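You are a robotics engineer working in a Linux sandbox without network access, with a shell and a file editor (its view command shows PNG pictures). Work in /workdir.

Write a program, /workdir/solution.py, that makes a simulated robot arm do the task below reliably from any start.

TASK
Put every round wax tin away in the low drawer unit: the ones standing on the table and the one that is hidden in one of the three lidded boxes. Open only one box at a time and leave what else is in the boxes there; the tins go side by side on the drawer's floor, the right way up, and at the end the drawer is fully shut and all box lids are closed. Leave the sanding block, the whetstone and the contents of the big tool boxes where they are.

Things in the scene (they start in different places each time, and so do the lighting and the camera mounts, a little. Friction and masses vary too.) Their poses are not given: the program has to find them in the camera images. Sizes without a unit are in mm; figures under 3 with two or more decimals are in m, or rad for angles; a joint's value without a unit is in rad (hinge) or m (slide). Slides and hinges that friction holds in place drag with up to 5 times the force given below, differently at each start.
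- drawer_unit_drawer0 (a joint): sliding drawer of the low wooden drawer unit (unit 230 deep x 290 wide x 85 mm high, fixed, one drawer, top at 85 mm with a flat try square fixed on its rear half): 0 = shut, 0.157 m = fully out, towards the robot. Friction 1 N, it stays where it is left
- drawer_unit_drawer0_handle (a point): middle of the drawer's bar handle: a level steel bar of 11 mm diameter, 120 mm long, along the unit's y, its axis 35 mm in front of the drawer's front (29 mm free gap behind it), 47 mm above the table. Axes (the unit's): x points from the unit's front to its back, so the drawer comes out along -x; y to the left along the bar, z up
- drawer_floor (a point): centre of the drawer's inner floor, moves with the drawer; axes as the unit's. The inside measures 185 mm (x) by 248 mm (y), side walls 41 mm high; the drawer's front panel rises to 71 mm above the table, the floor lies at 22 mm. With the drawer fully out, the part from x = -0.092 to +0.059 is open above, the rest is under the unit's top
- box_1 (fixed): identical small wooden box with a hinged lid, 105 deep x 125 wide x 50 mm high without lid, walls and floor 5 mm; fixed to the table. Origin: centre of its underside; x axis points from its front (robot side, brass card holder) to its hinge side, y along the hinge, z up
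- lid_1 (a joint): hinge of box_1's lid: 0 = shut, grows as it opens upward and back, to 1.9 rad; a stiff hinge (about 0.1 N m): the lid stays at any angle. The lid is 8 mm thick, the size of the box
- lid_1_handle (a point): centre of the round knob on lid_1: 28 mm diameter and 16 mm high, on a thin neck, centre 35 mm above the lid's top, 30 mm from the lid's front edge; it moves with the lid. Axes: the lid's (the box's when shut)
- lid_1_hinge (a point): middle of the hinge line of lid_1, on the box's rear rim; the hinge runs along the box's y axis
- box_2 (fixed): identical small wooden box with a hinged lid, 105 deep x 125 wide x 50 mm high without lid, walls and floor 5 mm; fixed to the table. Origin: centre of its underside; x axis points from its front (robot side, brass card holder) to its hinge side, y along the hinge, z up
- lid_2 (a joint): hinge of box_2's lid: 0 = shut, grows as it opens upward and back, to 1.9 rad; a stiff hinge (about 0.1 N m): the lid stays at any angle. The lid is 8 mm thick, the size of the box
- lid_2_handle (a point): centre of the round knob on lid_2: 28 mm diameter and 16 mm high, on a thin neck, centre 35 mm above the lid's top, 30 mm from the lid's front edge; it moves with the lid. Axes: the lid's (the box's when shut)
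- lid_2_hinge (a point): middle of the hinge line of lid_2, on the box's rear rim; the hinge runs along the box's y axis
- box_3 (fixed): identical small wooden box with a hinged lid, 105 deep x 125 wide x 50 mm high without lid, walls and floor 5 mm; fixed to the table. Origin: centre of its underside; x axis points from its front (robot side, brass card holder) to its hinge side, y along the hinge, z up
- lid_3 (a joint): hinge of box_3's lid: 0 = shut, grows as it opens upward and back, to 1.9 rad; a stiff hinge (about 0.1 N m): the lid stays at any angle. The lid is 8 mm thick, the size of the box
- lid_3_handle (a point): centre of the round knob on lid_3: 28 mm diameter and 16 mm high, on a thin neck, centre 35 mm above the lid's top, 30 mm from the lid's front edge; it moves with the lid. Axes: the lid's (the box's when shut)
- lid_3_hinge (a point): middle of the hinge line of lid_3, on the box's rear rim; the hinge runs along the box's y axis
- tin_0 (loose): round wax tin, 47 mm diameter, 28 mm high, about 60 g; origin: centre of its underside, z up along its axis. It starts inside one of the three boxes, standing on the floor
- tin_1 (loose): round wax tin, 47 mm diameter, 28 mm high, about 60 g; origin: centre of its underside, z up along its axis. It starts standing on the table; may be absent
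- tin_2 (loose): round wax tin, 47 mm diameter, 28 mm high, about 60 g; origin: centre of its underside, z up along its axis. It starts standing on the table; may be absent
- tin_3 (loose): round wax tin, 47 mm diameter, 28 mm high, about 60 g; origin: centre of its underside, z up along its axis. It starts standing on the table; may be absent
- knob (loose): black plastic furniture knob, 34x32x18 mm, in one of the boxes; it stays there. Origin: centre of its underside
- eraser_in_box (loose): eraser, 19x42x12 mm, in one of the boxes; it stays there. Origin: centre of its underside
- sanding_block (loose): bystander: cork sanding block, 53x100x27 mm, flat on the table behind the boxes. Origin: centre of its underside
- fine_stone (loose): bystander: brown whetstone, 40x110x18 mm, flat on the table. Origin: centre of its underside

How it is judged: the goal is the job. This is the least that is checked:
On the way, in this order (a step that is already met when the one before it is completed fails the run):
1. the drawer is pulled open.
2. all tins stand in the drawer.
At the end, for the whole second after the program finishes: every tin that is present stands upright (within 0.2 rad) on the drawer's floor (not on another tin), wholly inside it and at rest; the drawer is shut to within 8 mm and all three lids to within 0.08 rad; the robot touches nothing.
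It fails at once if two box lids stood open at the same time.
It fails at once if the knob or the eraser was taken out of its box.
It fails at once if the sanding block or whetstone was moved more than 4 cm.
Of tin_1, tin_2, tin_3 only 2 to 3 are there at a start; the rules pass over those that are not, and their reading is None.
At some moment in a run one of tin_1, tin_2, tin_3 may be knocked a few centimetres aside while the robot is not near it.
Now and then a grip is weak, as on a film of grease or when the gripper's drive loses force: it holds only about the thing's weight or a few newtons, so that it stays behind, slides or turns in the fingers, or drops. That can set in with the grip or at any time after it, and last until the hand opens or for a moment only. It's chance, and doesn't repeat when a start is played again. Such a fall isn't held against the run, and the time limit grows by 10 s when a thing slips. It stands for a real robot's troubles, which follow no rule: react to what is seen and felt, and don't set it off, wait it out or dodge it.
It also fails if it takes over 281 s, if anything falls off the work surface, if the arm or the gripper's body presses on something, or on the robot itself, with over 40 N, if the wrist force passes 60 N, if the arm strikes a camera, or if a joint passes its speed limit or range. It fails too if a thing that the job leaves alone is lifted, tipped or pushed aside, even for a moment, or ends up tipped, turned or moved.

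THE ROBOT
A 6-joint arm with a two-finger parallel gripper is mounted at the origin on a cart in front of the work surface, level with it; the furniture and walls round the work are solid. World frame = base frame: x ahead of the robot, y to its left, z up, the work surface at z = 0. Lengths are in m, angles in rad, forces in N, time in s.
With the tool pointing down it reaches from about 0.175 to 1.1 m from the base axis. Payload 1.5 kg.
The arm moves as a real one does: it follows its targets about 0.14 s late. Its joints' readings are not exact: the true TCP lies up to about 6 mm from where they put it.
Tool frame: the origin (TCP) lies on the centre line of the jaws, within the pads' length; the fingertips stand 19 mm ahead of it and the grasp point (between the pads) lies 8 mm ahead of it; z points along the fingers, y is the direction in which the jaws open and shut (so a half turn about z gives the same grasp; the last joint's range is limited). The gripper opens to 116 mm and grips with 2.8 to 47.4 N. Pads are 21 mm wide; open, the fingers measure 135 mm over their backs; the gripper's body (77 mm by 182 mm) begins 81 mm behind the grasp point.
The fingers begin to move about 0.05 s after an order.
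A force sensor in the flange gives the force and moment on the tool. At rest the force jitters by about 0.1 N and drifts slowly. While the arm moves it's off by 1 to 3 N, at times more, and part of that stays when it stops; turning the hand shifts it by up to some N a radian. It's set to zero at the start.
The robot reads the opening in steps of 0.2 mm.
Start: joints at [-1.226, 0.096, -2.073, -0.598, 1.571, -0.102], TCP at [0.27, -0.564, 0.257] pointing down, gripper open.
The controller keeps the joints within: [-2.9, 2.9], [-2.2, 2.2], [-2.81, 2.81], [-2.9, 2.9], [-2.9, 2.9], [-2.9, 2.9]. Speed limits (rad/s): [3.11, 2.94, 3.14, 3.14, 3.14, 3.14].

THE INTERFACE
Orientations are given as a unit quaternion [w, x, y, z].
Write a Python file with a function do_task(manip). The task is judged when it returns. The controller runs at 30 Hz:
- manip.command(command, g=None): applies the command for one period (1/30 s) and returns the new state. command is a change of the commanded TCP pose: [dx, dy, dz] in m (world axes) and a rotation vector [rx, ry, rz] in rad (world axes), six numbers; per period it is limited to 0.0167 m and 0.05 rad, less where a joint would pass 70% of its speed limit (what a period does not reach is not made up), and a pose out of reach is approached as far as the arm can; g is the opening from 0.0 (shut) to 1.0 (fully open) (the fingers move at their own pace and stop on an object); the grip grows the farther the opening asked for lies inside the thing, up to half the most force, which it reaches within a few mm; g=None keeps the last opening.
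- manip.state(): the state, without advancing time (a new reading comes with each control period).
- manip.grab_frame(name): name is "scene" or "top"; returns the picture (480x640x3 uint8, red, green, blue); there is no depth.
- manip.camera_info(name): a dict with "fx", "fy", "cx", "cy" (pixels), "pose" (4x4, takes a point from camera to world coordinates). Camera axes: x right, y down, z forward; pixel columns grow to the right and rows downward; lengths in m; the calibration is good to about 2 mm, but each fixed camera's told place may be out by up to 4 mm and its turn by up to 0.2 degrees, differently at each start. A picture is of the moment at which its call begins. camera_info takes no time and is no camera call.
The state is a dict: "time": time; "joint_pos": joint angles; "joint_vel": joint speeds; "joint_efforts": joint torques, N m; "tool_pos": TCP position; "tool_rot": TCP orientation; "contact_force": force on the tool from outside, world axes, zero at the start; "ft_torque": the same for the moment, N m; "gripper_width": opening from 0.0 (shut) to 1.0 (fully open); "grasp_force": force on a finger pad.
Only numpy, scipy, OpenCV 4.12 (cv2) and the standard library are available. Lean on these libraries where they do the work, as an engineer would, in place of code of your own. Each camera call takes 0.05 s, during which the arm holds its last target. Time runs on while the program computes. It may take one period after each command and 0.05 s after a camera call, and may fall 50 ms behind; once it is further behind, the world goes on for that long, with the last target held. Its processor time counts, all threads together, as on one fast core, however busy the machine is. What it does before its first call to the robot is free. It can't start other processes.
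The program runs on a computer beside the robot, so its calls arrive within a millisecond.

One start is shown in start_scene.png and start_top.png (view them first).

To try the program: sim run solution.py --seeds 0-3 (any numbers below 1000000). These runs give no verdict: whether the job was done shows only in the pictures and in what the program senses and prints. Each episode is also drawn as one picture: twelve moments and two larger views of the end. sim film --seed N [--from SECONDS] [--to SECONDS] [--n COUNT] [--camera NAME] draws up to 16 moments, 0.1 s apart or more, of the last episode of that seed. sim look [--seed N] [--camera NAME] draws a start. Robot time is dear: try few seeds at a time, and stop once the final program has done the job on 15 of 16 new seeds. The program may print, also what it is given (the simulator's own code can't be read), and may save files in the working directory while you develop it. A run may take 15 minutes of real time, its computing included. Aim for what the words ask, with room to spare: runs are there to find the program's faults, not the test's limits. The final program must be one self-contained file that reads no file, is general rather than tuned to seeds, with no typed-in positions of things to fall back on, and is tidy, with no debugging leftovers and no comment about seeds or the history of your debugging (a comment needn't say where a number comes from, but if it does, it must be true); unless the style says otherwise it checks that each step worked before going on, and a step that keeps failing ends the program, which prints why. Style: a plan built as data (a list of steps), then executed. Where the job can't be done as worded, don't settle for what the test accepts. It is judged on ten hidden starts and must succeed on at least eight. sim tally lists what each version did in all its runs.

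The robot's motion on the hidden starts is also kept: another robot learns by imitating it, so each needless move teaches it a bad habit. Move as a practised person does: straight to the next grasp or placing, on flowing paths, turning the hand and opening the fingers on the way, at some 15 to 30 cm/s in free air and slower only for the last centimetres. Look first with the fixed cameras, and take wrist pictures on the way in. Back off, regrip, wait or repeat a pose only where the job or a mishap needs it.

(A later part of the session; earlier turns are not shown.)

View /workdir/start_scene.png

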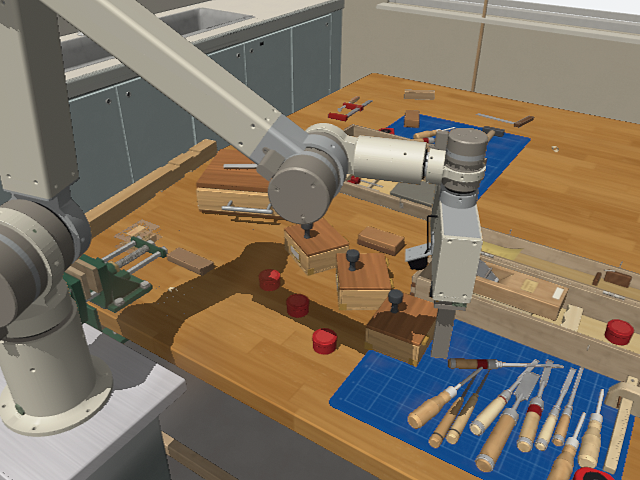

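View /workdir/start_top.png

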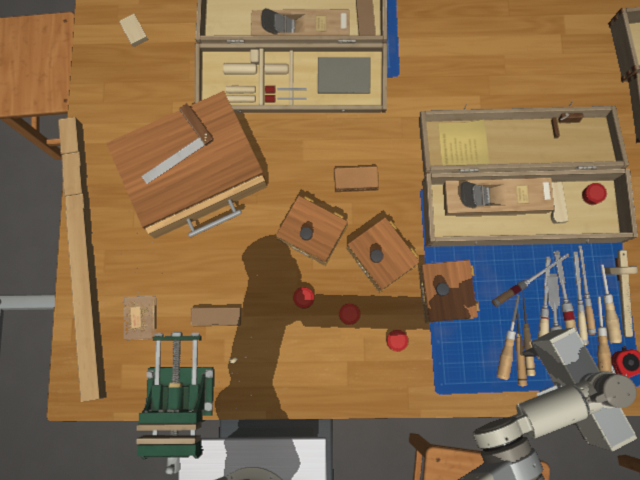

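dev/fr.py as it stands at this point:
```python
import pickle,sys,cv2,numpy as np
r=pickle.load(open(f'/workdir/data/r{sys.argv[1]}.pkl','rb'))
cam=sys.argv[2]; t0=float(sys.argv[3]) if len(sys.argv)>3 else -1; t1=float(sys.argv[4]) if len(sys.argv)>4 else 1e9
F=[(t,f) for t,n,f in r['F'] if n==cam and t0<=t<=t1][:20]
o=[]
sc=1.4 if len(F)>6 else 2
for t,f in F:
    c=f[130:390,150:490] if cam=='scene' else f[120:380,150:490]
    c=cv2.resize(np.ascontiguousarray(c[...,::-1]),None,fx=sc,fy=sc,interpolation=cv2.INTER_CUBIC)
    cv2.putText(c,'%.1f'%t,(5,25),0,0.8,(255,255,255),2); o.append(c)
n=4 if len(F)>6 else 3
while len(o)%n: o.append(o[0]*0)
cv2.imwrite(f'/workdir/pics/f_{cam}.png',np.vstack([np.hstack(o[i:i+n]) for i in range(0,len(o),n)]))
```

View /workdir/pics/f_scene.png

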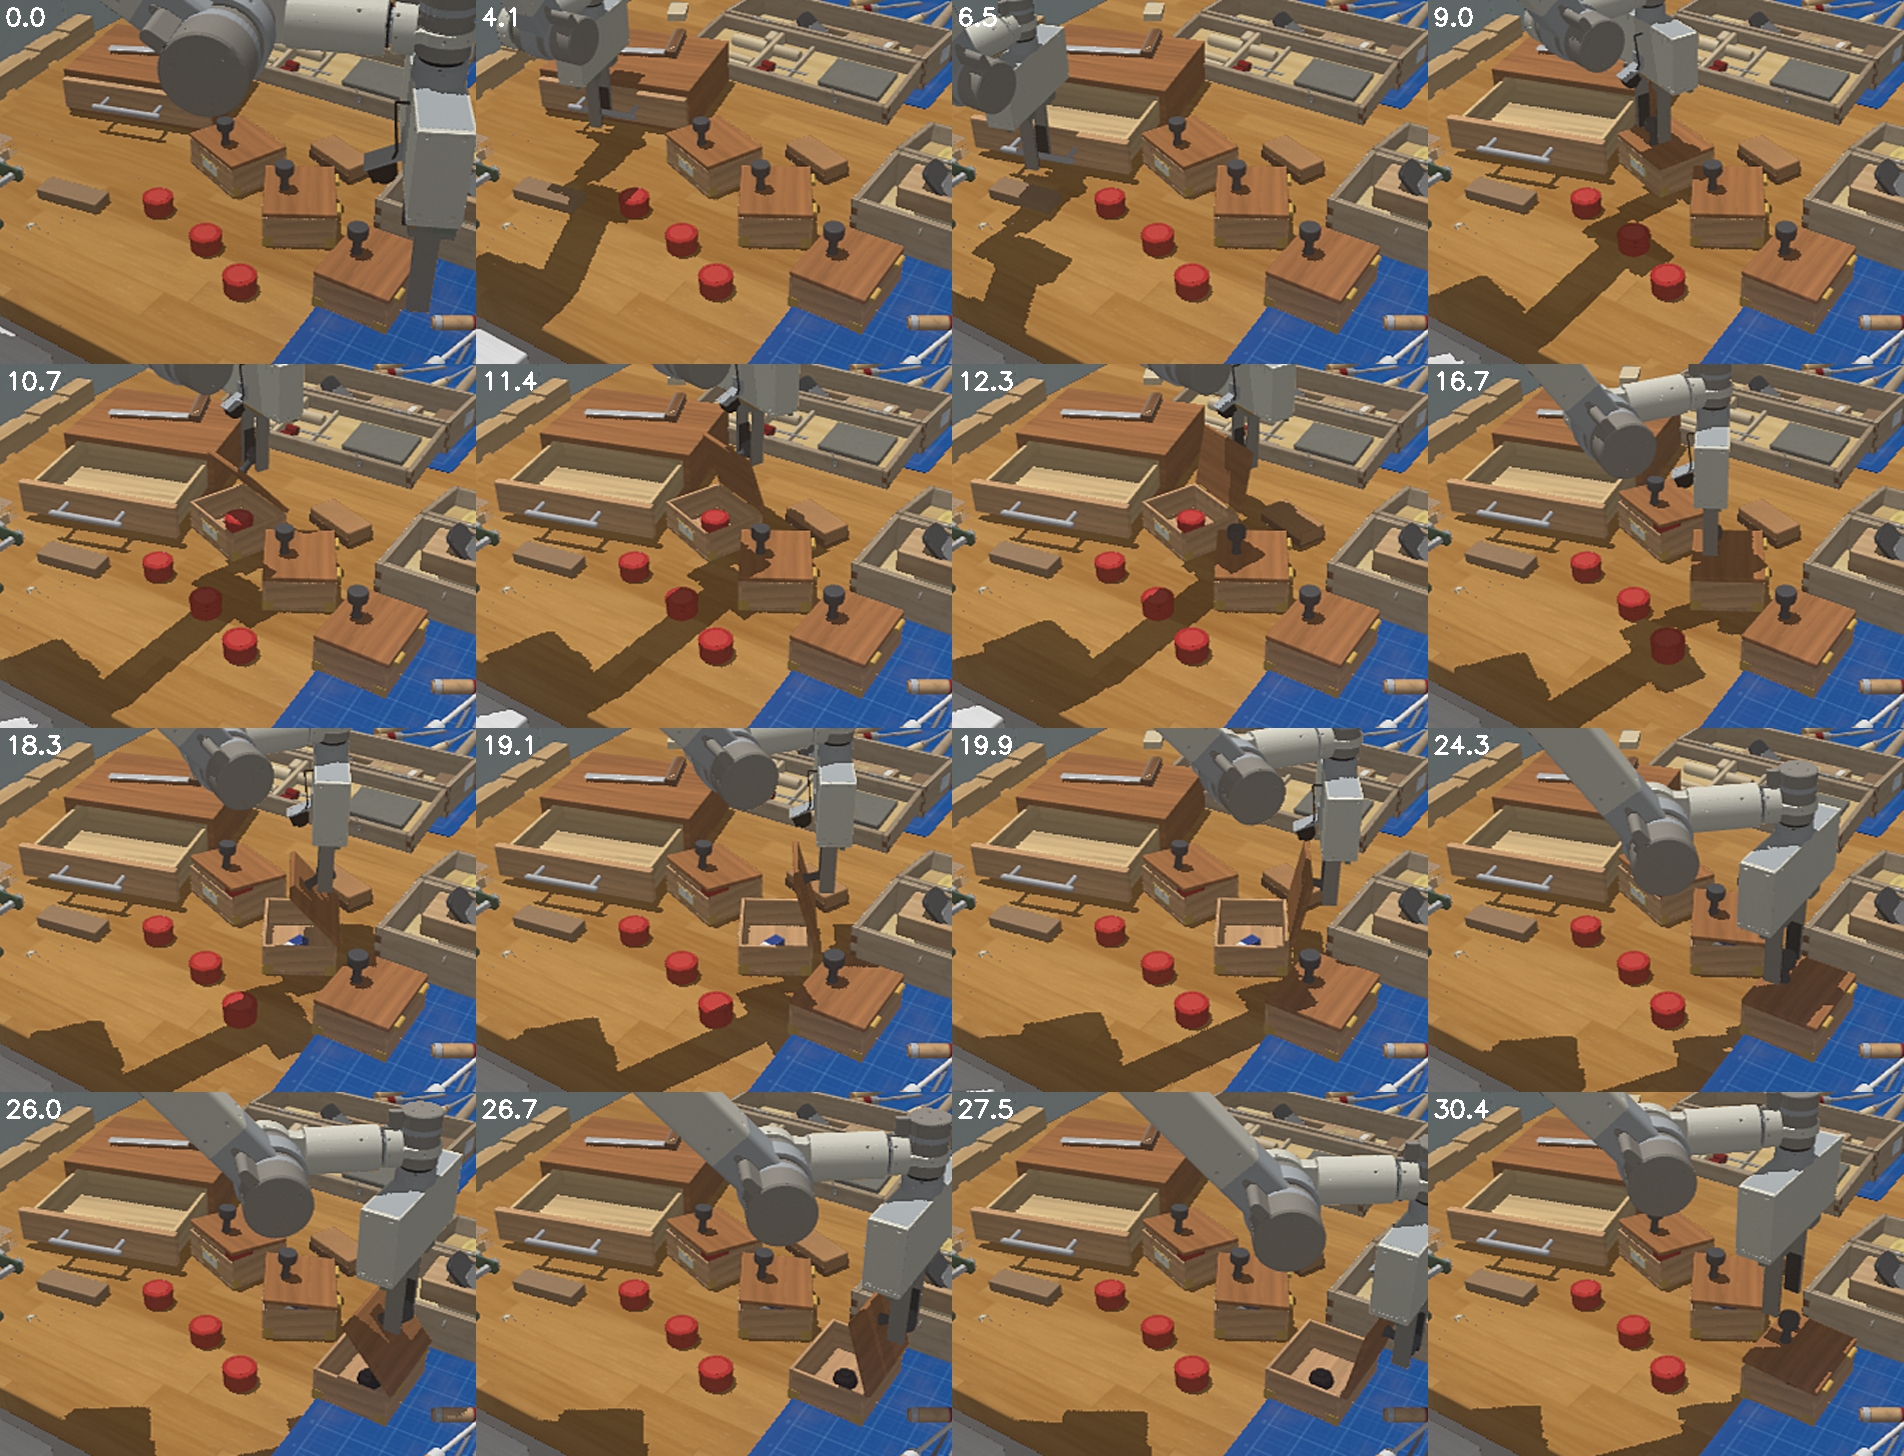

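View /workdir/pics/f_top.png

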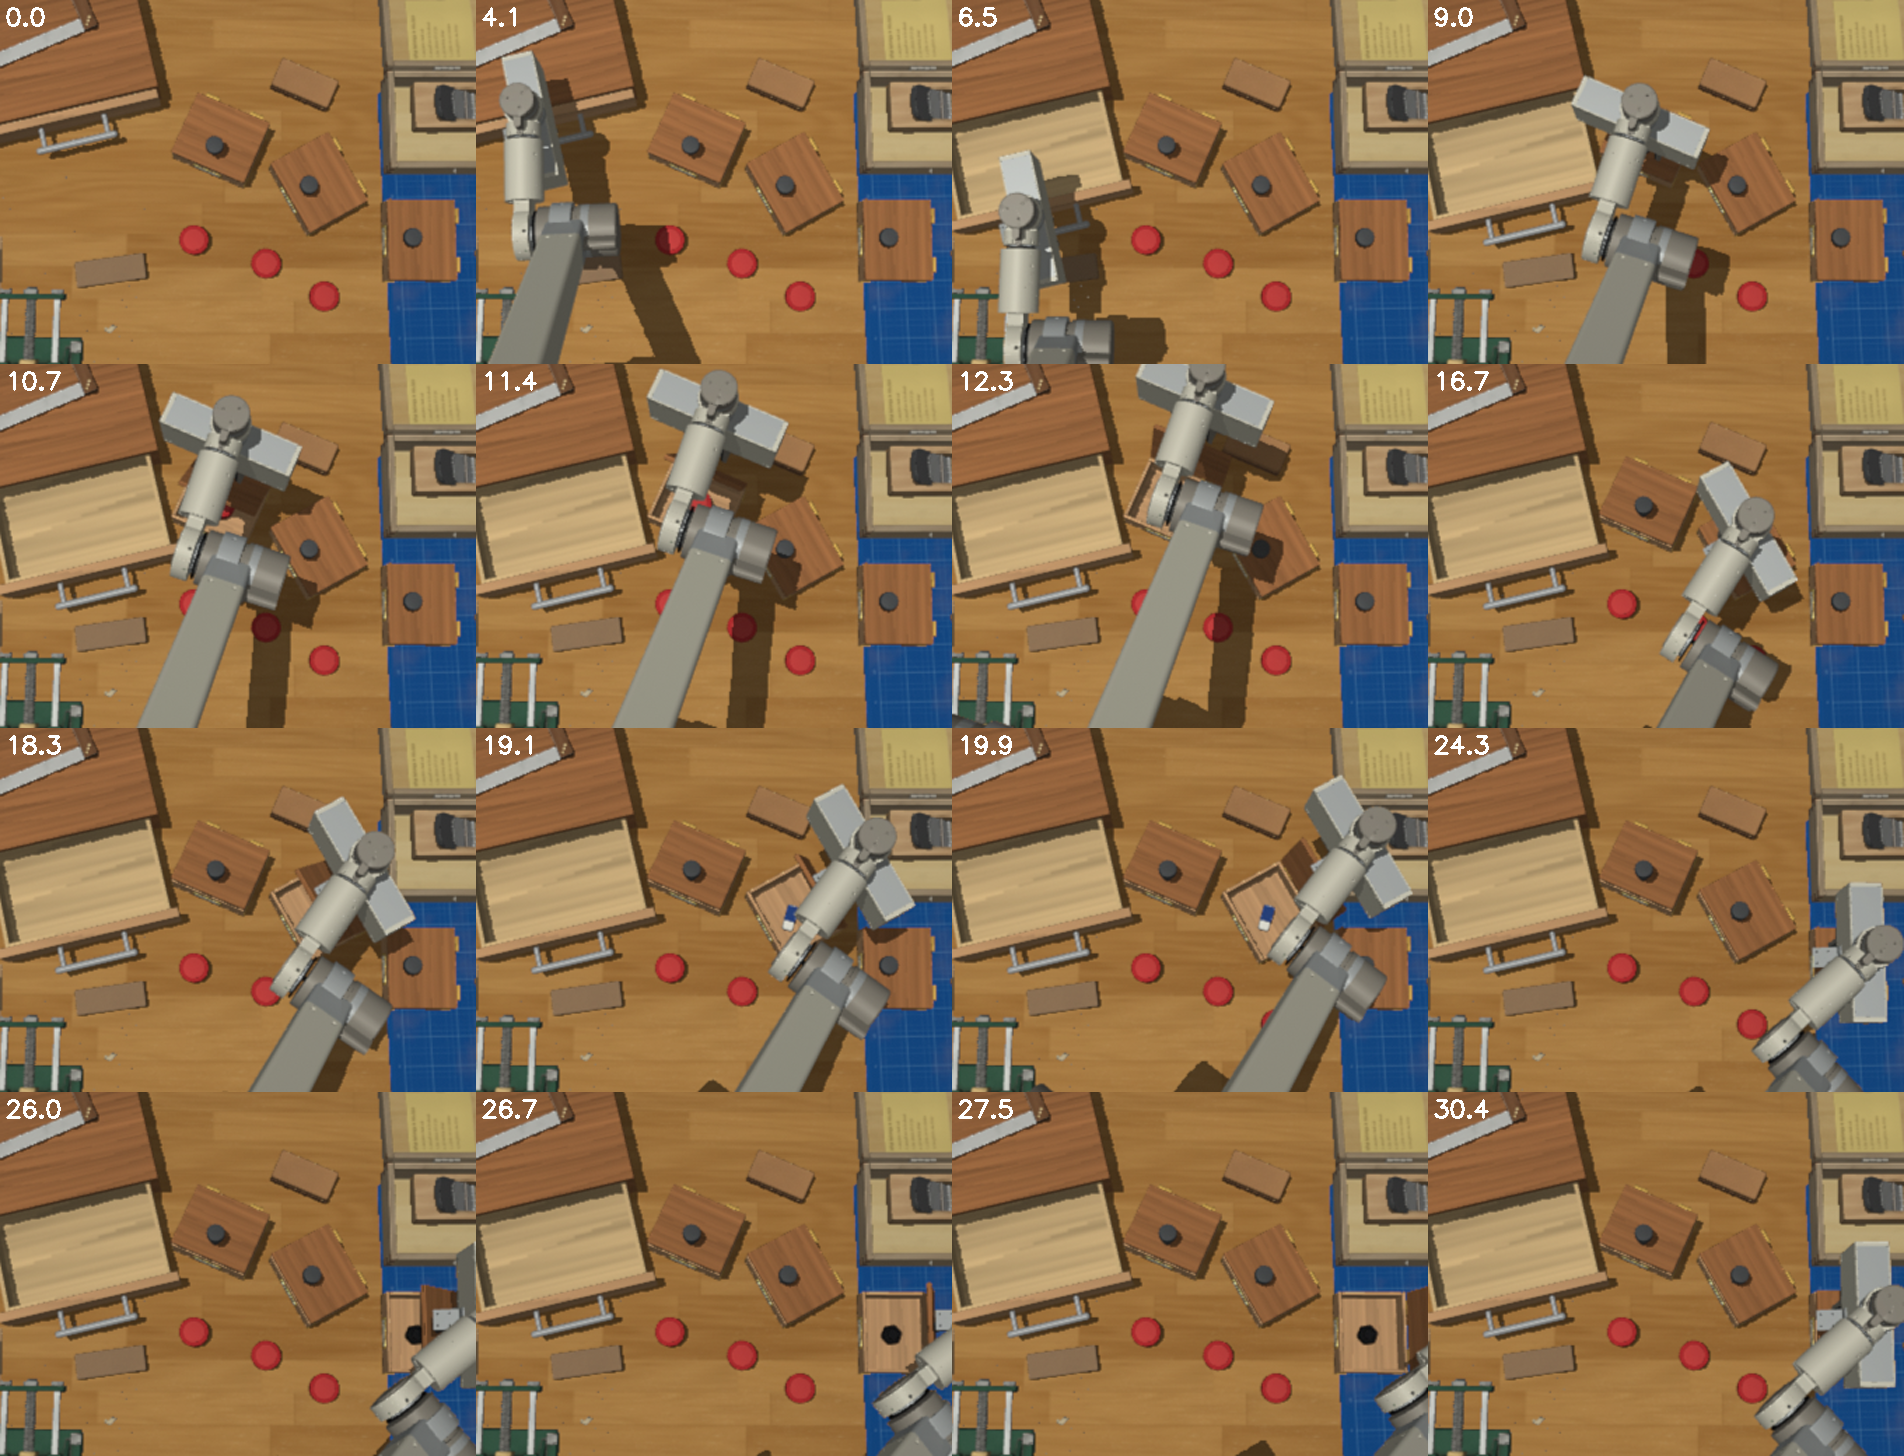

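```bash
cd /workdir; python3 - <<'E'
import pickle,numpy as np
np.set_printoptions(precision=2,suppress=True,linewidth=200,floatmode='fixed')
r=pickle.load(open('data/r78267.pkl','rb'))
for i,(c,g,s) in enumerate(r['S']):
    t=s['time']
    if 9.6<t<10.6 or ((17.2<t<18.3 or 24.9<t<26 or 21<t<22) and i%2==0): print('%.2f'%t,s['contact_force'],s['ft_torque'],s['joint_vel'],s['tool_rot']*100)
E
```

```text
9.63 [-7.91 -2.25  4.23] [-0.42  0.96  0.05] [ 0.00  0.00 -0.00 -0.00  0.00  0.00] [  0.07  97.94 -20.20   0.08]
9.67 [-8.37 -2.70  4.26] [-0.46  0.96  0.06] [-0.00  0.00 -0.00 -0.00  0.00  0.00] [  0.07  97.94 -20.21   0.08]
9.70 [-8.18 -2.81  4.47] [-0.50  0.98  0.05] [-0.00 -0.00  0.00  0.00  0.00  0.00] [  0.07  97.94 -20.21   0.08]
9.73 [-8.25 -2.76  4.24] [-0.54  1.00  0.06] [ 0.00 -0.00 -0.00  0.00  0.00 -0.00] [  0.07  97.94 -20.21   0.08]
9.77 [-8.52 -3.00  4.51] [-0.56  0.99  0.05] [-0.00 -0.00  0.00  0.00  0.00 -0.00] [  0.07  97.94 -20.21   0.08]
9.80 [-8.27 -3.02  4.19] [-0.61  1.00  0.05] [ 0.00 -0.00 -0.00  0.00  0.00 -0.00] [  0.07  97.94 -20.21   0.08]
9.83 [-2.79 -5.22  2.42] [-0.98 -0.16  0.06] [-0.00 -0.01  0.02  0.07  0.00 -0.01] [  0.06  97.94 -20.19   0.04]
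9.87 [  4.93  -7.35 -12.20] [-1.45 -1.79  0.04] [-0.01 -0.02  0.06  0.20  0.01 -0.01] [  0.04  97.94 -20.18  -0.09]
9.90 [  4.91  -6.38 -12.15] [-1.32 -1.80  0.04] [-0.01 -0.04  0.11  0.23  0.01 -0.01] [  0.00  97.94 -20.18  -0.25]
9.93 [-3.07 -3.31 -7.77] [-0.69 -0.16  0.05] [-0.01 -0.06  0.12  0.27  0.01 -0.01] [ -0.04  97.94 -20.18  -0.40]
9.97 [-7.12 -2.05 -6.37] [-0.39  0.60  0.04] [-0.01 -0.06  0.13  0.27  0.01 -0.01] [ -0.07  97.94 -20.18  -0.55]
10.00 [-10.11  -0.36  -4.10] [-0.08  1.39  0.05] [-0.01 -0.06  0.14  0.27  0.00 -0.01] [ -0.08  97.94 -20.18  -0.67]
10.03 [-15.77   1.85  -0.74] [0.26 2.60 0.06] [-0.01 -0.06  0.16  0.27 -0.00 -0.01] [ -0.09  97.94 -20.17  -0.77]
10.07 [-21.60   2.45   4.86] [0.54 3.79 0.04] [-0.01 -0.06  0.16  0.26 -0.00 -0.01] [ -0.10  97.94 -20.17  -0.84]
10.10 [-26.93   3.45  10.85] [0.83 4.92 0.02] [-0.01 -0.05  0.17  0.24 -0.00 -0.01] [ -0.10  97.94 -20.16  -0.88]
10.13 [-31.72   4.94  15.46] [1.10 5.93 0.02] [-0.01 -0.04  0.17  0.22 -0.00 -0.01] [ -0.10  97.94 -20.16  -0.91]
10.17 [-36.89   6.39  21.71] [ 1.27  6.78 -0.01] [-0.01 -0.03  0.18  0.20 -0.00 -0.01] [ -0.10  97.94 -20.16  -0.92]
10.20 [-39.24   6.23  25.99] [ 1.30  7.29 -0.01] [-0.01 -0.02  0.20  0.18 -0.00 -0.01] [ -0.09  97.94 -20.16  -0.89]
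10.23 [-39.98   5.76  29.24] [ 1.14  7.32 -0.01] [-0.01 -0.00  0.22  0.15 -0.00 -0.01] [ -0.08  97.94 -20.16  -0.81]
10.27 [-37.13   3.46  27.86] [ 0.80  6.79 -0.01] [-0.02  0.00  0.23  0.14 -0.00 -0.01] [ -0.06  97.94 -20.17  -0.68]
10.30 [-27.13  -0.41  19.26] [0.10 4.93 0.02] [-0.02  0.01  0.25  0.12 -0.00 -0.02] [ -0.04  97.94 -20.17  -0.50]
10.33 [-11.28  -5.00  -3.23] [-0.86  1.75  0.04] [-0.02  0.02  0.25  0.14  0.00 -0.02] [ -0.02  97.94 -20.18  -0.31]
10.37 [ -5.43  -5.94 -13.32] [-0.94  0.43  0.04] [-0.02  0.04  0.24  0.17  0.01 -0.02] [ -0.02  97.94 -20.18  -0.21]
10.40 [-9.64 -2.25 -5.75] [-0.42  1.24  0.05] [-0.01  0.06  0.23  0.16  0.00 -0.01] [ -0.03  97.94 -20.19  -0.19]
10.43 [-12.50  -1.69   1.15] [-0.24  1.98  0.03] [-0.01  0.07  0.23  0.13 -0.00 -0.01] [ -0.02  97.94 -20.19  -0.16]
10.47 [-12.17  -2.10   1.30] [-0.42  1.97  0.03] [-0.01  0.08  0.23  0.12 -0.00 -0.01] [ -0.01  97.94 -20.19  -0.10]
10.50 [-12.24  -3.26   1.22] [-0.50  1.90  0.01] [-0.01  0.09  0.23  0.12 -0.00 -0.01] [ -0.00  97.94 -20.19  -0.05]
10.53 [-11.73  -3.30   0.71] [-0.50  1.84  0.03] [-0.01  0.09  0.21  0.11  0.00 -0.01] [ -0.00  97.94 -20.19  -0.03]
10.57 [-11.45  -3.52  -0.12] [-0.48  1.73  0.03] [-0.01  0.08  0.18  0.09  0.00 -0.01] [ -0.00  97.94 -20.20  -0.01]
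17.23 [-7.84  2.63  9.41] [ 0.45  1.59 -0.11] [ 0.00 -0.00 -0.00  0.00 -0.00  0.00] [  0.17  86.29 -50.54   0.01]
17.30 [-7.89  2.67  9.16] [ 0.45  1.60 -0.10] [-0.00  0.00 -0.00 -0.00 -0.00  0.00] [  0.17  86.29 -50.54   0.01]
17.37 [-7.84  2.93  9.12] [ 0.45  1.59 -0.11] [ 0.00 -0.00 -0.00 -0.00  0.00  0.00] [  0.17  86.29 -50.54   0.01]
17.43 [-6.30  5.91  8.20] [ 1.07  1.30 -0.10] [-0.01 -0.01 -0.00  0.00  0.03 -0.00] [  0.14  86.28 -50.55   0.01]
17.50 [11.79 -1.71 -9.66] [-0.49 -2.41 -0.05] [-0.02 -0.04  0.05  0.13  0.03 -0.05] [  0.02  86.26 -50.59  -0.10]
17.57 [ 5.52  5.96 -5.97] [ 0.92 -1.12 -0.06] [-0.03 -0.08  0.11  0.26  0.02 -0.04] [ -0.07  86.28 -50.55  -0.29]
17.63 [ 0.48 10.62 -1.49] [ 2.01 -0.04 -0.06] [-0.04 -0.08  0.12  0.24  0.01 -0.05] [ -0.14  86.29 -50.53  -0.47]
17.70 [-6.05 15.49  5.50] [ 3.12  1.08 -0.04] [-0.04 -0.06  0.13  0.23  0.02 -0.05] [ -0.20  86.31 -50.50  -0.58]
17.77 [-13.46  21.96  14.93] [ 4.46  2.59 -0.02] [-0.05 -0.05  0.14  0.22  0.01 -0.06] [ -0.26  86.32 -50.48  -0.69]
17.83 [-20.65  27.34  26.45] [ 5.45  4.15 -0.04] [-0.05 -0.03  0.16  0.19 -0.00 -0.06] [ -0.27  86.33 -50.46  -0.74]
17.90 [-25.46  25.21  32.06] [ 4.91  5.22 -0.08] [-0.07 -0.01  0.19  0.16 -0.01 -0.06] [ -0.24  86.33 -50.46  -0.67]
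17.97 [-23.19  19.75  31.60] [ 3.83  4.70 -0.05] [-0.08  0.00  0.21  0.12 -0.04 -0.07] [ -0.14  86.32 -50.49  -0.46]
18.03 [-6.14  3.61  0.69] [0.81 1.14 0.02] [-0.08  0.02  0.21  0.14 -0.01 -0.07] [ -0.01  86.30 -50.52  -0.18]
18.10 [-4.28  5.65  2.14] [1.23 0.73 0.03] [-0.07  0.06  0.20  0.11 -0.00 -0.06] [ -0.02  86.28 -50.55  -0.09]
18.17 [-6.71  4.11  4.15] [0.89 1.35 0.02] [-0.06  0.07  0.18  0.10 -0.00 -0.05] [  0.01  86.27 -50.58   0.01]
18.23 [-6.09  2.64  3.02] [0.78 1.15 0.02] [-0.04  0.05  0.12  0.06  0.00 -0.03] [  0.01  86.25 -50.61   0.05]
21.07 [ 9.37 -0.83 -3.17] [-0.18 -1.93  0.00] [ 0.07 -0.08 -0.20 -0.12 -0.00  0.07] [ -0.07  86.19 -50.71   0.15]
21.13 [ 9.02 -0.24 -2.79] [-0.24 -1.90 -0.00] [ 0.06 -0.07 -0.20 -0.14 -0.00  0.07] [ -0.07  86.19 -50.71   0.17]
21.20 [ 8.45 -0.99 -1.32] [-0.28 -1.80 -0.00] [ 0.06 -0.05 -0.19 -0.15 -0.00  0.06] [ -0.06  86.18 -50.72   0.19]
21.27 [ 8.11 -0.75 -0.66] [-0.28 -1.65  0.01] [ 0.06 -0.03 -0.19 -0.16 -0.00  0.06] [ -0.06  86.18 -50.72   0.22]
21.33 [ 7.16 -0.52  0.97] [-0.21 -1.42  0.02] [ 0.06 -0.01 -0.18 -0.18 -0.00  0.06] [ -0.06  86.18 -50.73   0.25]
21.40 [ 7.77 -1.24 -1.51] [-0.47 -1.64  0.03] [ 0.06  0.00 -0.17 -0.19 -0.00  0.06] [ -0.05  86.18 -50.73   0.27]
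21.47 [ 20.77 -12.80 -21.80] [-2.61 -4.26 -0.04] [ 0.05  0.01 -0.16 -0.22 -0.02  0.06] [ -0.02  86.17 -50.75   0.36]
21.53 [ 21.00 -14.38 -20.93] [-3.05 -4.35 -0.03] [ 0.04  0.04 -0.14 -0.23 -0.01  0.05] [  0.06  86.15 -50.77   0.58]
21.60 [11.20 -6.90 -5.92] [-1.49 -2.24 -0.01] [ 0.05  0.06 -0.14 -0.20  0.00  0.05] [  0.06  86.15 -50.78   0.67]
21.67 [ 8.95 -3.58 -2.86] [-0.92 -1.89  0.01] [ 0.04  0.08 -0.12 -0.19  0.00  0.04] [  0.05  86.15 -50.77   0.65]
21.73 [10.55 -4.13 -3.24] [-1.00 -2.22 -0.00] [ 0.03  0.06 -0.07 -0.12  0.00  0.02] [  0.04  86.17 -50.75   0.61]
21.80 [ 9.86 -3.85 -2.20] [-0.92 -2.08  0.01] [ 0.01  0.03 -0.03 -0.05 -0.00  0.01] [  0.04  86.17 -50.74   0.58]
21.87 [ 8.47 -3.69 -0.84] [-0.85 -1.78 -0.00] [ 0.00  0.01 -0.01 -0.02  0.00  0.00] [  0.05  86.17 -50.74   0.57]
21.93 [ 7.66 -3.72 -0.87] [-0.84 -1.65  0.00] [-0.00  0.00 -0.00 -0.01 -0.00  0.00] [  0.05  86.17 -50.74   0.59]
24.97 [-1.01  1.93  7.92] [ 0.48  0.67 -0.09] [-0.00 -0.00  0.00 -0.00 -0.00  0.00] [ -0.12 -70.65  70.77  -0.03]
25.03 [0.12 3.60 8.04] [ 0.81  0.48 -0.07] [-0.01 -0.00  0.00 -0.00  0.01 -0.00] [ -0.10 -70.65  70.77  -0.03]
25.10 [ 8.40  2.14 -2.29] [ 0.60 -1.21 -0.01] [-0.02 -0.02  0.00  0.07  0.05 -0.00] [ -0.00 -70.62  70.81  -0.00]
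25.17 [15.94 -0.98 -5.37] [-0.02 -2.70  0.01] [-0.04 -0.07  0.06  0.16  0.03 -0.05] [  0.12 -70.64  70.78   0.04]
25.23 [15.07  3.24 -2.81] [ 1.05 -2.45  0.01] [-0.05 -0.09  0.10  0.23  0.02 -0.06] [  0.22 -70.67  70.75   0.19]
25.30 [11.47  9.97  1.46] [ 2.29 -1.90 -0.01] [-0.06 -0.08  0.11  0.22  0.02 -0.07] [  0.30 -70.69  70.73   0.30]
25.37 [ 7.88 17.05  8.52] [ 3.68 -1.22 -0.00] [-0.06 -0.07  0.12  0.21  0.02 -0.07] [ -0.37  70.71 -70.71  -0.38]
25.43 [ 3.25 25.10 17.29] [ 5.22 -0.29 -0.02] [-0.07 -0.05  0.13  0.20  0.01 -0.08] [ -0.43  70.73 -70.69  -0.43]
25.50 [-1.95 30.58 27.01] [ 6.31  0.89 -0.05] [-0.08 -0.04  0.14  0.17 -0.01 -0.08] [ -0.44  70.74 -70.67  -0.45]
25.57 [-7.51 30.12 32.16] [ 6.31  2.11 -0.10] [-0.09 -0.02  0.16  0.15 -0.01 -0.08] [ -0.40  70.74 -70.68  -0.39]
25.63 [-9.73 26.57 34.30] [ 5.58  2.45 -0.10] [-0.10  0.00  0.18  0.12 -0.05 -0.09] [ -0.29  70.72 -70.70  -0.26]
25.70 [-3.06 10.64 13.27] [2.45 0.89 0.00] [-0.11  0.01  0.18  0.12 -0.03 -0.10] [  0.12 -70.69  70.73   0.05]
25.77 [5.93 5.39 1.94] [ 1.28 -0.78  0.03] [-0.10  0.04  0.17  0.10  0.00 -0.08] [  0.11 -70.66  70.77  -0.03]
25.83 [2.66 5.22 5.14] [ 1.39 -0.05  0.04] [-0.08  0.05  0.13  0.07 -0.00 -0.06] [  0.09 -70.62  70.80  -0.12]
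25.90 [2.68 5.03 4.14] [ 1.25 -0.13  0.03] [-0.04  0.03  0.07  0.04  0.00 -0.03] [  0.08 -70.59  70.83  -0.15]
25.97 [3.29 4.77 4.95] [ 1.24 -0.25  0.04] [-0.01  0.01  0.02  0.01  0.00 -0.02] [  0.08 -70.58  70.84  -0.17]
```

```bash
cd /workdir; cat > dev/exp2.py <<'E'
def knob_at(box,a):
    x,z=KNOB_FROM_HINGE
    return box.to_world((BOX_HALF[0]+x*np.cos(a)+z*np.sin(a),0,BOX_HEIGHT-x*np.sin(a)+z*np.cos(a)))
def do_task(m):
    top=Picture(Camera(m.camera_info('top')),m.grab_frame('top')); m.grab_frame('scene')
    K,h=find_knobs(top); w=top.wood(h); B=[find_box(top,w,k) for k in K]; bar,s=find_drawer(top,w)
    B.sort(key=lambda b:b.y)
    a=Arm(m); W=Waypoint
    def shot(): m.grab_frame('top'); m.grab_frame('scene')
    def rep(n): print(n,a.position-a.target[:3],a.force.round(1),round(a.width,4),round(a.state['grasp_force'],1))
    via=[]
    for b,F,t0,k in zip(B,(9,9,20),(0,0,0.45),(0,0.5,1)):
        p=knob_at(b,0)-0.002*UP; y=b.yaw
        a.move(*via,W(at_height(p,0.15),y,opening=0.05,tilt=-t0),W(p,y,0.1,tilt=-t0)); a.hold(6); rep('knob'); shot()
        o=0.029; a.hold(8,o)
        while a.state['grasp_force']<F and o>0.02:
            o-=0.0002; a.hold(4,o); print(round(o,4),round(a.width,4),round(a.state['grasp_force'],1))
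        rep('grip')
        a.move(*[W(knob_at(b,t)-0.002*UP,y,0.1,tilt=(k*t-t0)) for t in np.linspace(0,0.9,12)[1:]]); a.hold(5); rep('lid'); shot()
        a.move(*[W(knob_at(b,t)-0.002*UP,y,0.1,tilt=(k*t-t0)) for t in np.linspace(0.9,-0.1,12)[1:]]); a.hold(8); rep('shut')
        a.hold(10,0.05)
        via=[W(at_height(p,0.15),y)]
    a.move(*via); shot()
E
python3 -c "
from scipy.spatial.transform import Rotation as R
import numpy as np
print(R.from_euler('ZYX',[0,0.3,np.pi]).apply([0,0,1]))"
cat dev/a_head.py dev/b_vis.py dev/c_arm.py dev/exp2.py dev/rec.py > dev/run.py; sim run dev/run.py --seeds 1-1
```

```text
[-2.95520207e-01 -1.22464680e-16 -9.55336489e-01]
seed 1: ran (23.67 s)
  peaks (forces smoothed over 0.04 s; joint_speed as a share of its limit): {'wrist_N': 51.11, 'joint_speed': 0.68}
  printed:
      2.10 knob [-0.0004 -0.0002  0.0003] [-1.2 -0.5  0.4] 0.0499 0.0
      2.60 0.0288 0.0291 9.2
      2.60 grip [ 0.0025 -0.0009  0.0021] [17.2 -9.7 -8.7] 0.0291 9.2
      3.67 lid [0.0023 0.0038 0.0003] [ 5.6  1.3 -2.8] 0.0289 3.6
      5.03 shut [ 0.0033 -0.0061  0.006 ] [ 5.2 -0.3  6.3] 0.0289 3.3
      7.30 knob [ 0.0003 -0.0009  0.0009] [ 0.3  0.3 -0.3] 0.0499 0.0
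      7.80 0.0288 0.0289 0.0
      7.93 0.0286 0.0287 0.0
      8.07 0.0284 0.0284 0.0
      8.20 0.0282 0.0282 0.0
      8.33 0.028 0.028 0.7
      8.47 0.0278 0.0279 3.0
      8.60 0.0276 0.0277 5.9
      8.73 0.0274 0.0277 9.1
      8.73 grip [ 0.0001 -0.0004  0.0006] [0.9 0.4 0.2] 0.0277 9.1
     10.23 lid [-0.0014  0.0017  0.0011] [-14.4  -4.9  14.3] 0.0277 10.0
     12.03 shut [ 0.0033 -0.0047  0.0067] [-0.9 -8.3  9.1] 0.0277 9.8
     14.37 knob [-0.0025  0.0009 -0.0008] [-0.4  3.   1.3] 0.0499 0.0
     14.87 0.0288 0.0291 8.6
     15.00 0.0286 0.0289 9.0
     15.13 0.0284 0.0287 9.2
     15.27 0.0282 0.0284 9.5
     15.40 0.028 0.0282 9.8
     15.53 0.0278 0.028 10.1
     15.67 0.0276 0.0279 10.3
     15.80 0.0274 0.0277 10.7
     15.93 0.0272 0.0275 13.1
     16.07 0.027 0.0274 16.6
     16.20 0.0268 0.0274 20.6
     16.20 grip [-0.0009 -0.0025  0.0012] [-15.5 -13.7   5.6] 0.0274 20.6
     18.47 lid [ 0.0033 -0.0049  0.0044] [-12.7 -15.9  18.8] 0.0274 23.7
     21.13 shut [ 0.0085 -0.0074  0.0072] [ 12.5 -15.1   1.4] 0.0274 23.7
     22.27 /workdir/data/r75371.pkl
seed 1 drawn, picture: /workdir/pics/film_14_1.png
1 run
```

```bash
cd /workdir; python3 - <<'E'
import pickle,numpy as np
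from scipy.spatial.transform import Rotation as R
np.set_printoptions(precision=1,suppress=True,linewidth=200,floatmode='fixed')
r=pickle.load(open('data/r75371.pkl','rb'))
for a,b,yaw in((2.1,5.1,-87.5),(8.7,12.1,-55.9),(16.2,21.2,-26.1)):
  p0=None; M=R.from_euler('z',yaw,degrees=True).as_matrix()
  for i,(c,g,s) in enumerate(r['S']):
    t=s['time']
    if a<t<b and i%3==0:
        w,x,y,z=s['tool_rot']; p=s['tool_pos']+R.from_quat([x,y,z,w]).apply([0,0,.008])
        if p0 is None:p0=p
        d=(p-p0)@M*1000; v=d[[0,2]]+[-75,43]; ang=np.arctan2(43,-75)-np.arctan2(v[1],v[0]); f=s['contact_force']@M; u=v/np.linalg.norm(v)
        print('%.2f ang %.2f r %.1f y %.1f | Ft %.1f Fr %.1f Fy %.1f grip %.1f'%(t,ang,np.linalg.norm(v)-86.5,d[1],f[0]*u[1]-f[2]*u[0],f[0]*u[0]+f[2]*u[1],f[1],s['grasp_force']))
  print()
E
python3 dev/fr.py 75371 scene
```

View /workdir/pics/f_scene.png

```text
2.23 ang 0.00 r -0.0 y 0.0 | Ft 0.3 Fr -0.5 Fy -1.3 grip 0.0
2.33 ang 0.00 r -0.0 y 0.1 | Ft 0.4 Fr -0.4 Fy -1.5 grip 0.0
2.43 ang 0.00 r 0.1 y 0.9 | Ft -1.9 Fr -7.7 Fy 13.3 grip 7.4
2.53 ang 0.02 r 0.2 y 2.3 | Ft -2.1 Fr -11.9 Fy 16.5 grip 9.0
2.63 ang 0.02 r 0.2 y 2.5 | Ft -1.9 Fr -13.6 Fy 17.1 grip 9.4
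2.73 ang 0.02 r 0.2 y 2.5 | Ft -2.1 Fr -13.7 Fy 17.4 grip 9.6
2.83 ang 0.03 r 0.4 y 2.6 | Ft -2.6 Fr -14.6 Fy 14.3 grip 7.9
2.93 ang 0.09 r 1.1 y 2.6 | Ft -2.2 Fr -7.9 Fy 9.1 grip 5.5
3.03 ang 0.18 r 1.2 y 2.6 | Ft -2.6 Fr 2.5 Fy 7.8 grip 4.3
3.13 ang 0.28 r 0.7 y 2.7 | Ft -2.2 Fr 6.0 Fy 4.9 grip 3.4
3.23 ang 0.39 r -0.4 y 2.8 | Ft -2.9 Fr 3.8 Fy 4.5 grip 2.7
3.33 ang 0.51 r -1.2 y 2.8 | Ft -2.8 Fr 2.1 Fy 2.4 grip 2.1
3.43 ang 0.64 r -0.8 y 2.7 | Ft -1.9 Fr -2.6 Fy 3.8 grip 2.5
3.53 ang 0.77 r -0.0 y 2.7 | Ft -1.6 Fr -2.3 Fy 1.9 grip 2.1
3.63 ang 0.84 r 0.3 y 2.6 | Ft -1.5 Fr -1.8 Fy 5.4 grip 3.2
3.83 ang 0.86 r 0.4 y 2.5 | Ft -1.7 Fr -2.0 Fy 6.7 grip 4.0
3.93 ang 0.86 r 0.4 y 2.5 | Ft -1.8 Fr -1.8 Fy 6.5 grip 4.0
4.03 ang 0.85 r 0.2 y 2.5 | Ft 1.7 Fr 3.0 Fy 6.6 grip 4.0
4.13 ang 0.77 r -0.2 y 2.6 | Ft 2.1 Fr 5.1 Fy 7.2 grip 4.2
4.23 ang 0.66 r -0.8 y 2.6 | Ft 2.4 Fr 4.1 Fy 8.9 grip 5.0
4.33 ang 0.54 r -1.3 y 2.6 | Ft 2.2 Fr 2.8 Fy 9.0 grip 5.3
4.43 ang 0.44 r -1.0 y 2.5 | Ft 2.3 Fr -13.5 Fy 13.7 grip 7.5
4.53 ang 0.34 r -0.8 y 2.7 | Ft 2.0 Fr -5.7 Fy 9.9 grip 5.5
4.63 ang 0.23 r -1.2 y 2.9 | Ft 1.8 Fr 3.1 Fy 8.3 grip 4.3
4.73 ang 0.11 r -1.7 y 2.9 | Ft 1.9 Fr 4.7 Fy 8.1 grip 4.6
4.83 ang 0.01 r -2.0 y 2.8 | Ft 2.8 Fr 3.4 Fy 10.5 grip 6.0
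4.93 ang -0.01 r -2.8 y 3.0 | Ft 6.3 Fr 2.2 Fy 5.3 grip 3.4
5.03 ang -0.01 r -2.9 y 3.0 | Ft 5.8 Fr 2.6 Fy 5.1 grip 3.3

8.73 ang 0.00 r -0.0 y 0.0 | Ft 0.3 Fr -0.0 Fy 1.0 grip 9.1
8.83 ang 0.00 r -0.0 y 0.0 | Ft 0.8 Fr -0.2 Fy -0.4 grip 9.4
8.93 ang -0.00 r 0.3 y 0.1 | Ft 6.0 Fr -11.0 Fy -2.9 grip 8.9
9.03 ang 0.00 r 1.4 y 0.1 | Ft -2.5 Fr -10.2 Fy -4.5 grip 5.6
9.13 ang 0.04 r 1.8 y 0.0 | Ft -2.3 Fr -1.6 Fy -5.6 grip 5.7
9.23 ang 0.09 r 2.0 y 0.0 | Ft -2.5 Fr 8.3 Fy -6.5 grip 6.8
9.33 ang 0.15 r 2.3 y 0.0 | Ft -3.3 Fr 12.7 Fy -8.0 grip 7.7
9.43 ang 0.25 r 2.5 y 0.0 | Ft -3.2 Fr 12.2 Fy -9.8 grip 9.1
9.53 ang 0.34 r 2.5 y 0.0 | Ft -3.6 Fr 17.2 Fy -12.2 grip 10.3
9.63 ang 0.42 r 2.1 y 0.0 | Ft -3.2 Fr 18.2 Fy -12.9 grip 10.7
9.73 ang 0.51 r 1.6 y -0.0 | Ft -2.7 Fr 18.2 Fy -13.1 grip 10.6
9.83 ang 0.59 r 1.2 y -0.0 | Ft -2.5 Fr 17.5 Fy -13.6 grip 10.4
9.93 ang 0.67 r 1.0 y -0.0 | Ft -2.8 Fr 16.7 Fy -13.7 grip 10.3
10.03 ang 0.76 r 0.9 y -0.0 | Ft -2.2 Fr 16.1 Fy -14.2 grip 10.1
10.13 ang 0.84 r 0.9 y -0.0 | Ft -1.4 Fr 14.6 Fy -14.9 grip 10.2
10.23 ang 0.87 r 0.9 y -0.0 | Ft -1.4 Fr 14.8 Fy -14.7 grip 10.0
10.43 ang 0.87 r 1.0 y -0.0 | Ft 0.7 Fr 11.1 Fy -13.6 grip 9.9
10.53 ang 0.87 r 0.6 y -0.0 | Ft -1.2 Fr 15.7 Fy -15.0 grip 10.0
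10.63 ang 0.86 r 0.1 y -0.1 | Ft 1.8 Fr 11.7 Fy -6.5 grip 8.6
10.73 ang 0.78 r -0.4 y -0.2 | Ft 1.6 Fr 8.8 Fy -4.2 grip 8.6
10.83 ang 0.68 r -0.9 y -0.2 | Ft 0.6 Fr 5.2 Fy -3.3 grip 8.5
10.93 ang 0.60 r -1.4 y -0.2 | Ft 1.6 Fr -0.0 Fy -2.1 grip 8.4
11.03 ang 0.52 r -1.9 y -0.2 | Ft 1.8 Fr -6.5 Fy -0.9 grip 8.3
11.13 ang 0.44 r -2.2 y -0.2 | Ft 1.3 Fr -13.3 Fy 0.9 grip 8.4
11.23 ang 0.36 r -2.5 y -0.2 | Ft 1.4 Fr -15.9 Fy 1.6 grip 8.5
11.33 ang 0.29 r -2.5 y -0.1 | Ft 0.9 Fr -16.0 Fy 2.0 grip 8.7
11.43 ang 0.22 r -2.6 y -0.1 | Ft 0.9 Fr -17.1 Fy 0.8 grip 8.8
11.53 ang 0.16 r -2.4 y -0.1 | Ft 1.3 Fr -17.9 Fy 0.8 grip 9.1
11.63 ang 0.12 r -1.8 y 0.0 | Ft 1.1 Fr -17.6 Fy -0.7 grip 9.5
11.73 ang 0.06 r -1.9 y 0.1 | Ft 1.4 Fr -17.3 Fy -0.8 grip 9.5
11.83 ang -0.01 r -1.8 y 0.1 | Ft 12.9 Fr -8.7 Fy -1.0 grip 9.6
11.93 ang -0.01 r -2.1 y 0.2 | Ft 14.1 Fr 2.2 Fy -6.6 grip 9.8
12.03 ang -0.01 r -2.1 y 0.2 | Ft 11.1 Fr -1.1 Fy -5.4 grip 9.8

16.23 ang 0.00 r -0.0 y 0.0 | Ft 1.1 Fr 9.5 Fy -19.1 grip 20.7
16.33 ang -0.00 r -0.1 y -0.0 | Ft 6.5 Fr 11.9 Fy -18.5 grip 20.6
16.43 ang -0.00 r -0.2 y -0.1 | Ft 13.1 Fr 31.9 Fy -18.0 grip 21.1
16.53 ang 0.00 r 0.1 y -0.0 | Ft 3.2 Fr 23.2 Fy -18.0 grip 21.5
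16.63 ang 0.01 r 0.4 y -0.1 | Ft -1.8 Fr 22.0 Fy -17.4 grip 22.1
16.73 ang 0.04 r 0.7 y -0.1 | Ft -1.9 Fr 31.2 Fy -17.8 grip 22.6
16.83 ang 0.07 r 0.8 y -0.1 | Ft -3.2 Fr 40.0 Fy -18.5 grip 23.5
16.93 ang 0.10 r 0.8 y -0.1 | Ft -2.9 Fr 47.3 Fy -19.2 grip 24.3
17.03 ang 0.14 r 0.3 y -0.1 | Ft -3.3 Fr 44.5 Fy -19.7 grip 23.7
17.13 ang 0.20 r -0.6 y -0.1 | Ft -4.0 Fr 45.0 Fy -20.0 grip 23.7
17.23 ang 0.27 r -1.3 y -0.2 | Ft -3.9 Fr 44.0 Fy -20.8 grip 23.7
17.33 ang 0.33 r -1.8 y -0.2 | Ft -4.8 Fr 43.4 Fy -21.6 grip 23.7
17.43 ang 0.40 r -1.8 y -0.2 | Ft -4.7 Fr 41.1 Fy -21.4 grip 23.7
17.53 ang 0.48 r -0.8 y -0.2 | Ft -3.4 Fr 1.4 Fy -18.3 grip 23.7
17.63 ang 0.54 r -0.5 y -0.2 | Ft -4.6 Fr 18.2 Fy -19.5 grip 23.7
17.73 ang 0.60 r -0.0 y -0.2 | Ft -4.1 Fr 18.9 Fy -19.2 grip 23.7
17.83 ang 0.66 r 0.4 y -0.2 | Ft -4.3 Fr 21.1 Fy -19.7 grip 23.7
17.93 ang 0.71 r 0.8 y -0.2 | Ft -4.3 Fr 21.6 Fy -19.4 grip 23.7
18.03 ang 0.76 r 1.2 y -0.2 | Ft -4.0 Fr 21.8 Fy -19.8 grip 23.7
18.13 ang 0.82 r 1.6 y -0.2 | Ft -3.8 Fr 21.8 Fy -19.8 grip 23.7
18.23 ang 0.87 r 2.0 y -0.3 | Ft -3.7 Fr 21.6 Fy -20.1 grip 23.7
18.33 ang 0.92 r 2.4 y -0.3 | Ft -2.4 Fr 18.1 Fy -19.6 grip 23.7
18.43 ang 0.96 r 2.5 y -0.3 | Ft -2.7 Fr 18.4 Fy -19.9 grip 23.7
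18.63 ang 0.96 r 2.6 y -0.3 | Ft 0.4 Fr 14.7 Fy -19.1 grip 23.7
18.73 ang 0.96 r 2.5 y -0.3 | Ft -2.8 Fr 22.3 Fy -20.7 grip 23.7
18.83 ang 0.97 r 2.3 y -0.3 | Ft 0.8 Fr 19.4 Fy -20.3 grip 23.7
18.93 ang 0.94 r 1.9 y -0.4 | Ft 1.4 Fr 19.8 Fy -14.1 grip 23.7
19.03 ang 0.89 r 1.5 y -0.5 | Ft 0.9 Fr 18.6 Fy -8.2 grip 23.7
19.13 ang 0.84 r 1.1 y -0.4 | Ft 1.3 Fr 18.4 Fy -8.5 grip 23.7
19.23 ang 0.79 r 0.7 y -0.4 | Ft 1.8 Fr 18.9 Fy -8.5 grip 23.7
19.33 ang 0.75 r 0.2 y -0.4 | Ft 1.1 Fr 20.0 Fy -8.9 grip 23.7
19.43 ang 0.70 r -0.2 y -0.4 | Ft 1.0 Fr 20.6 Fy -8.7 grip 23.7
19.53 ang 0.65 r -0.7 y -0.4 | Ft 1.3 Fr 20.7 Fy -9.3 grip 23.7
19.63 ang 0.60 r -1.2 y -0.4 | Ft 0.9 Fr 21.4 Fy -9.3 grip 23.7
19.73 ang 0.55 r -1.6 y -0.4 | Ft 1.1 Fr 21.3 Fy -9.4 grip 23.7
19.83 ang 0.50 r -1.9 y -0.4 | Ft 2.2 Fr 4.9 Fy -8.0 grip 23.7
19.93 ang 0.44 r -1.9 y -0.4 | Ft 3.2 Fr -37.8 Fy -4.7 grip 23.7
20.03 ang 0.39 r -2.4 y -0.4 | Ft 2.9 Fr -34.8 Fy -4.4 grip 23.7
20.13 ang 0.35 r -2.8 y -0.4 | Ft 2.9 Fr -36.2 Fy -4.2 grip 23.7
20.23 ang 0.31 r -3.3 y -0.4 | Ft 2.7 Fr -36.6 Fy -3.7 grip 23.7
20.33 ang 0.27 r -3.7 y -0.4 | Ft 2.5 Fr -35.5 Fy -4.8 grip 23.7
20.43 ang 0.23 r -4.2 y -0.3 | Ft 1.9 Fr -33.6 Fy -4.6 grip 23.7
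20.53 ang 0.19 r -4.7 y -0.3 | Ft 2.5 Fr -30.1 Fy -5.4 grip 23.7
20.63 ang 0.14 r -5.2 y -0.3 | Ft 2.0 Fr -27.6 Fy -6.6 grip 23.7
20.73 ang 0.10 r -5.7 y -0.3 | Ft 2.0 Fr -25.0 Fy -6.6 grip 23.7
20.83 ang 0.05 r -6.1 y -0.3 | Ft 2.0 Fr -22.8 Fy -7.4 grip 23.7
20.93 ang 0.02 r -6.6 y -0.3 | Ft 11.3 Fr -12.3 Fy -8.0 grip 23.7
21.03 ang 0.02 r -6.7 y -0.2 | Ft 13.6 Fr -9.2 Fy -8.3 grip 23.7
21.13 ang 0.02 r -6.7 y -0.2 | Ft 10.5 Fr -14.6 Fy -8.0 grip 23.7
```

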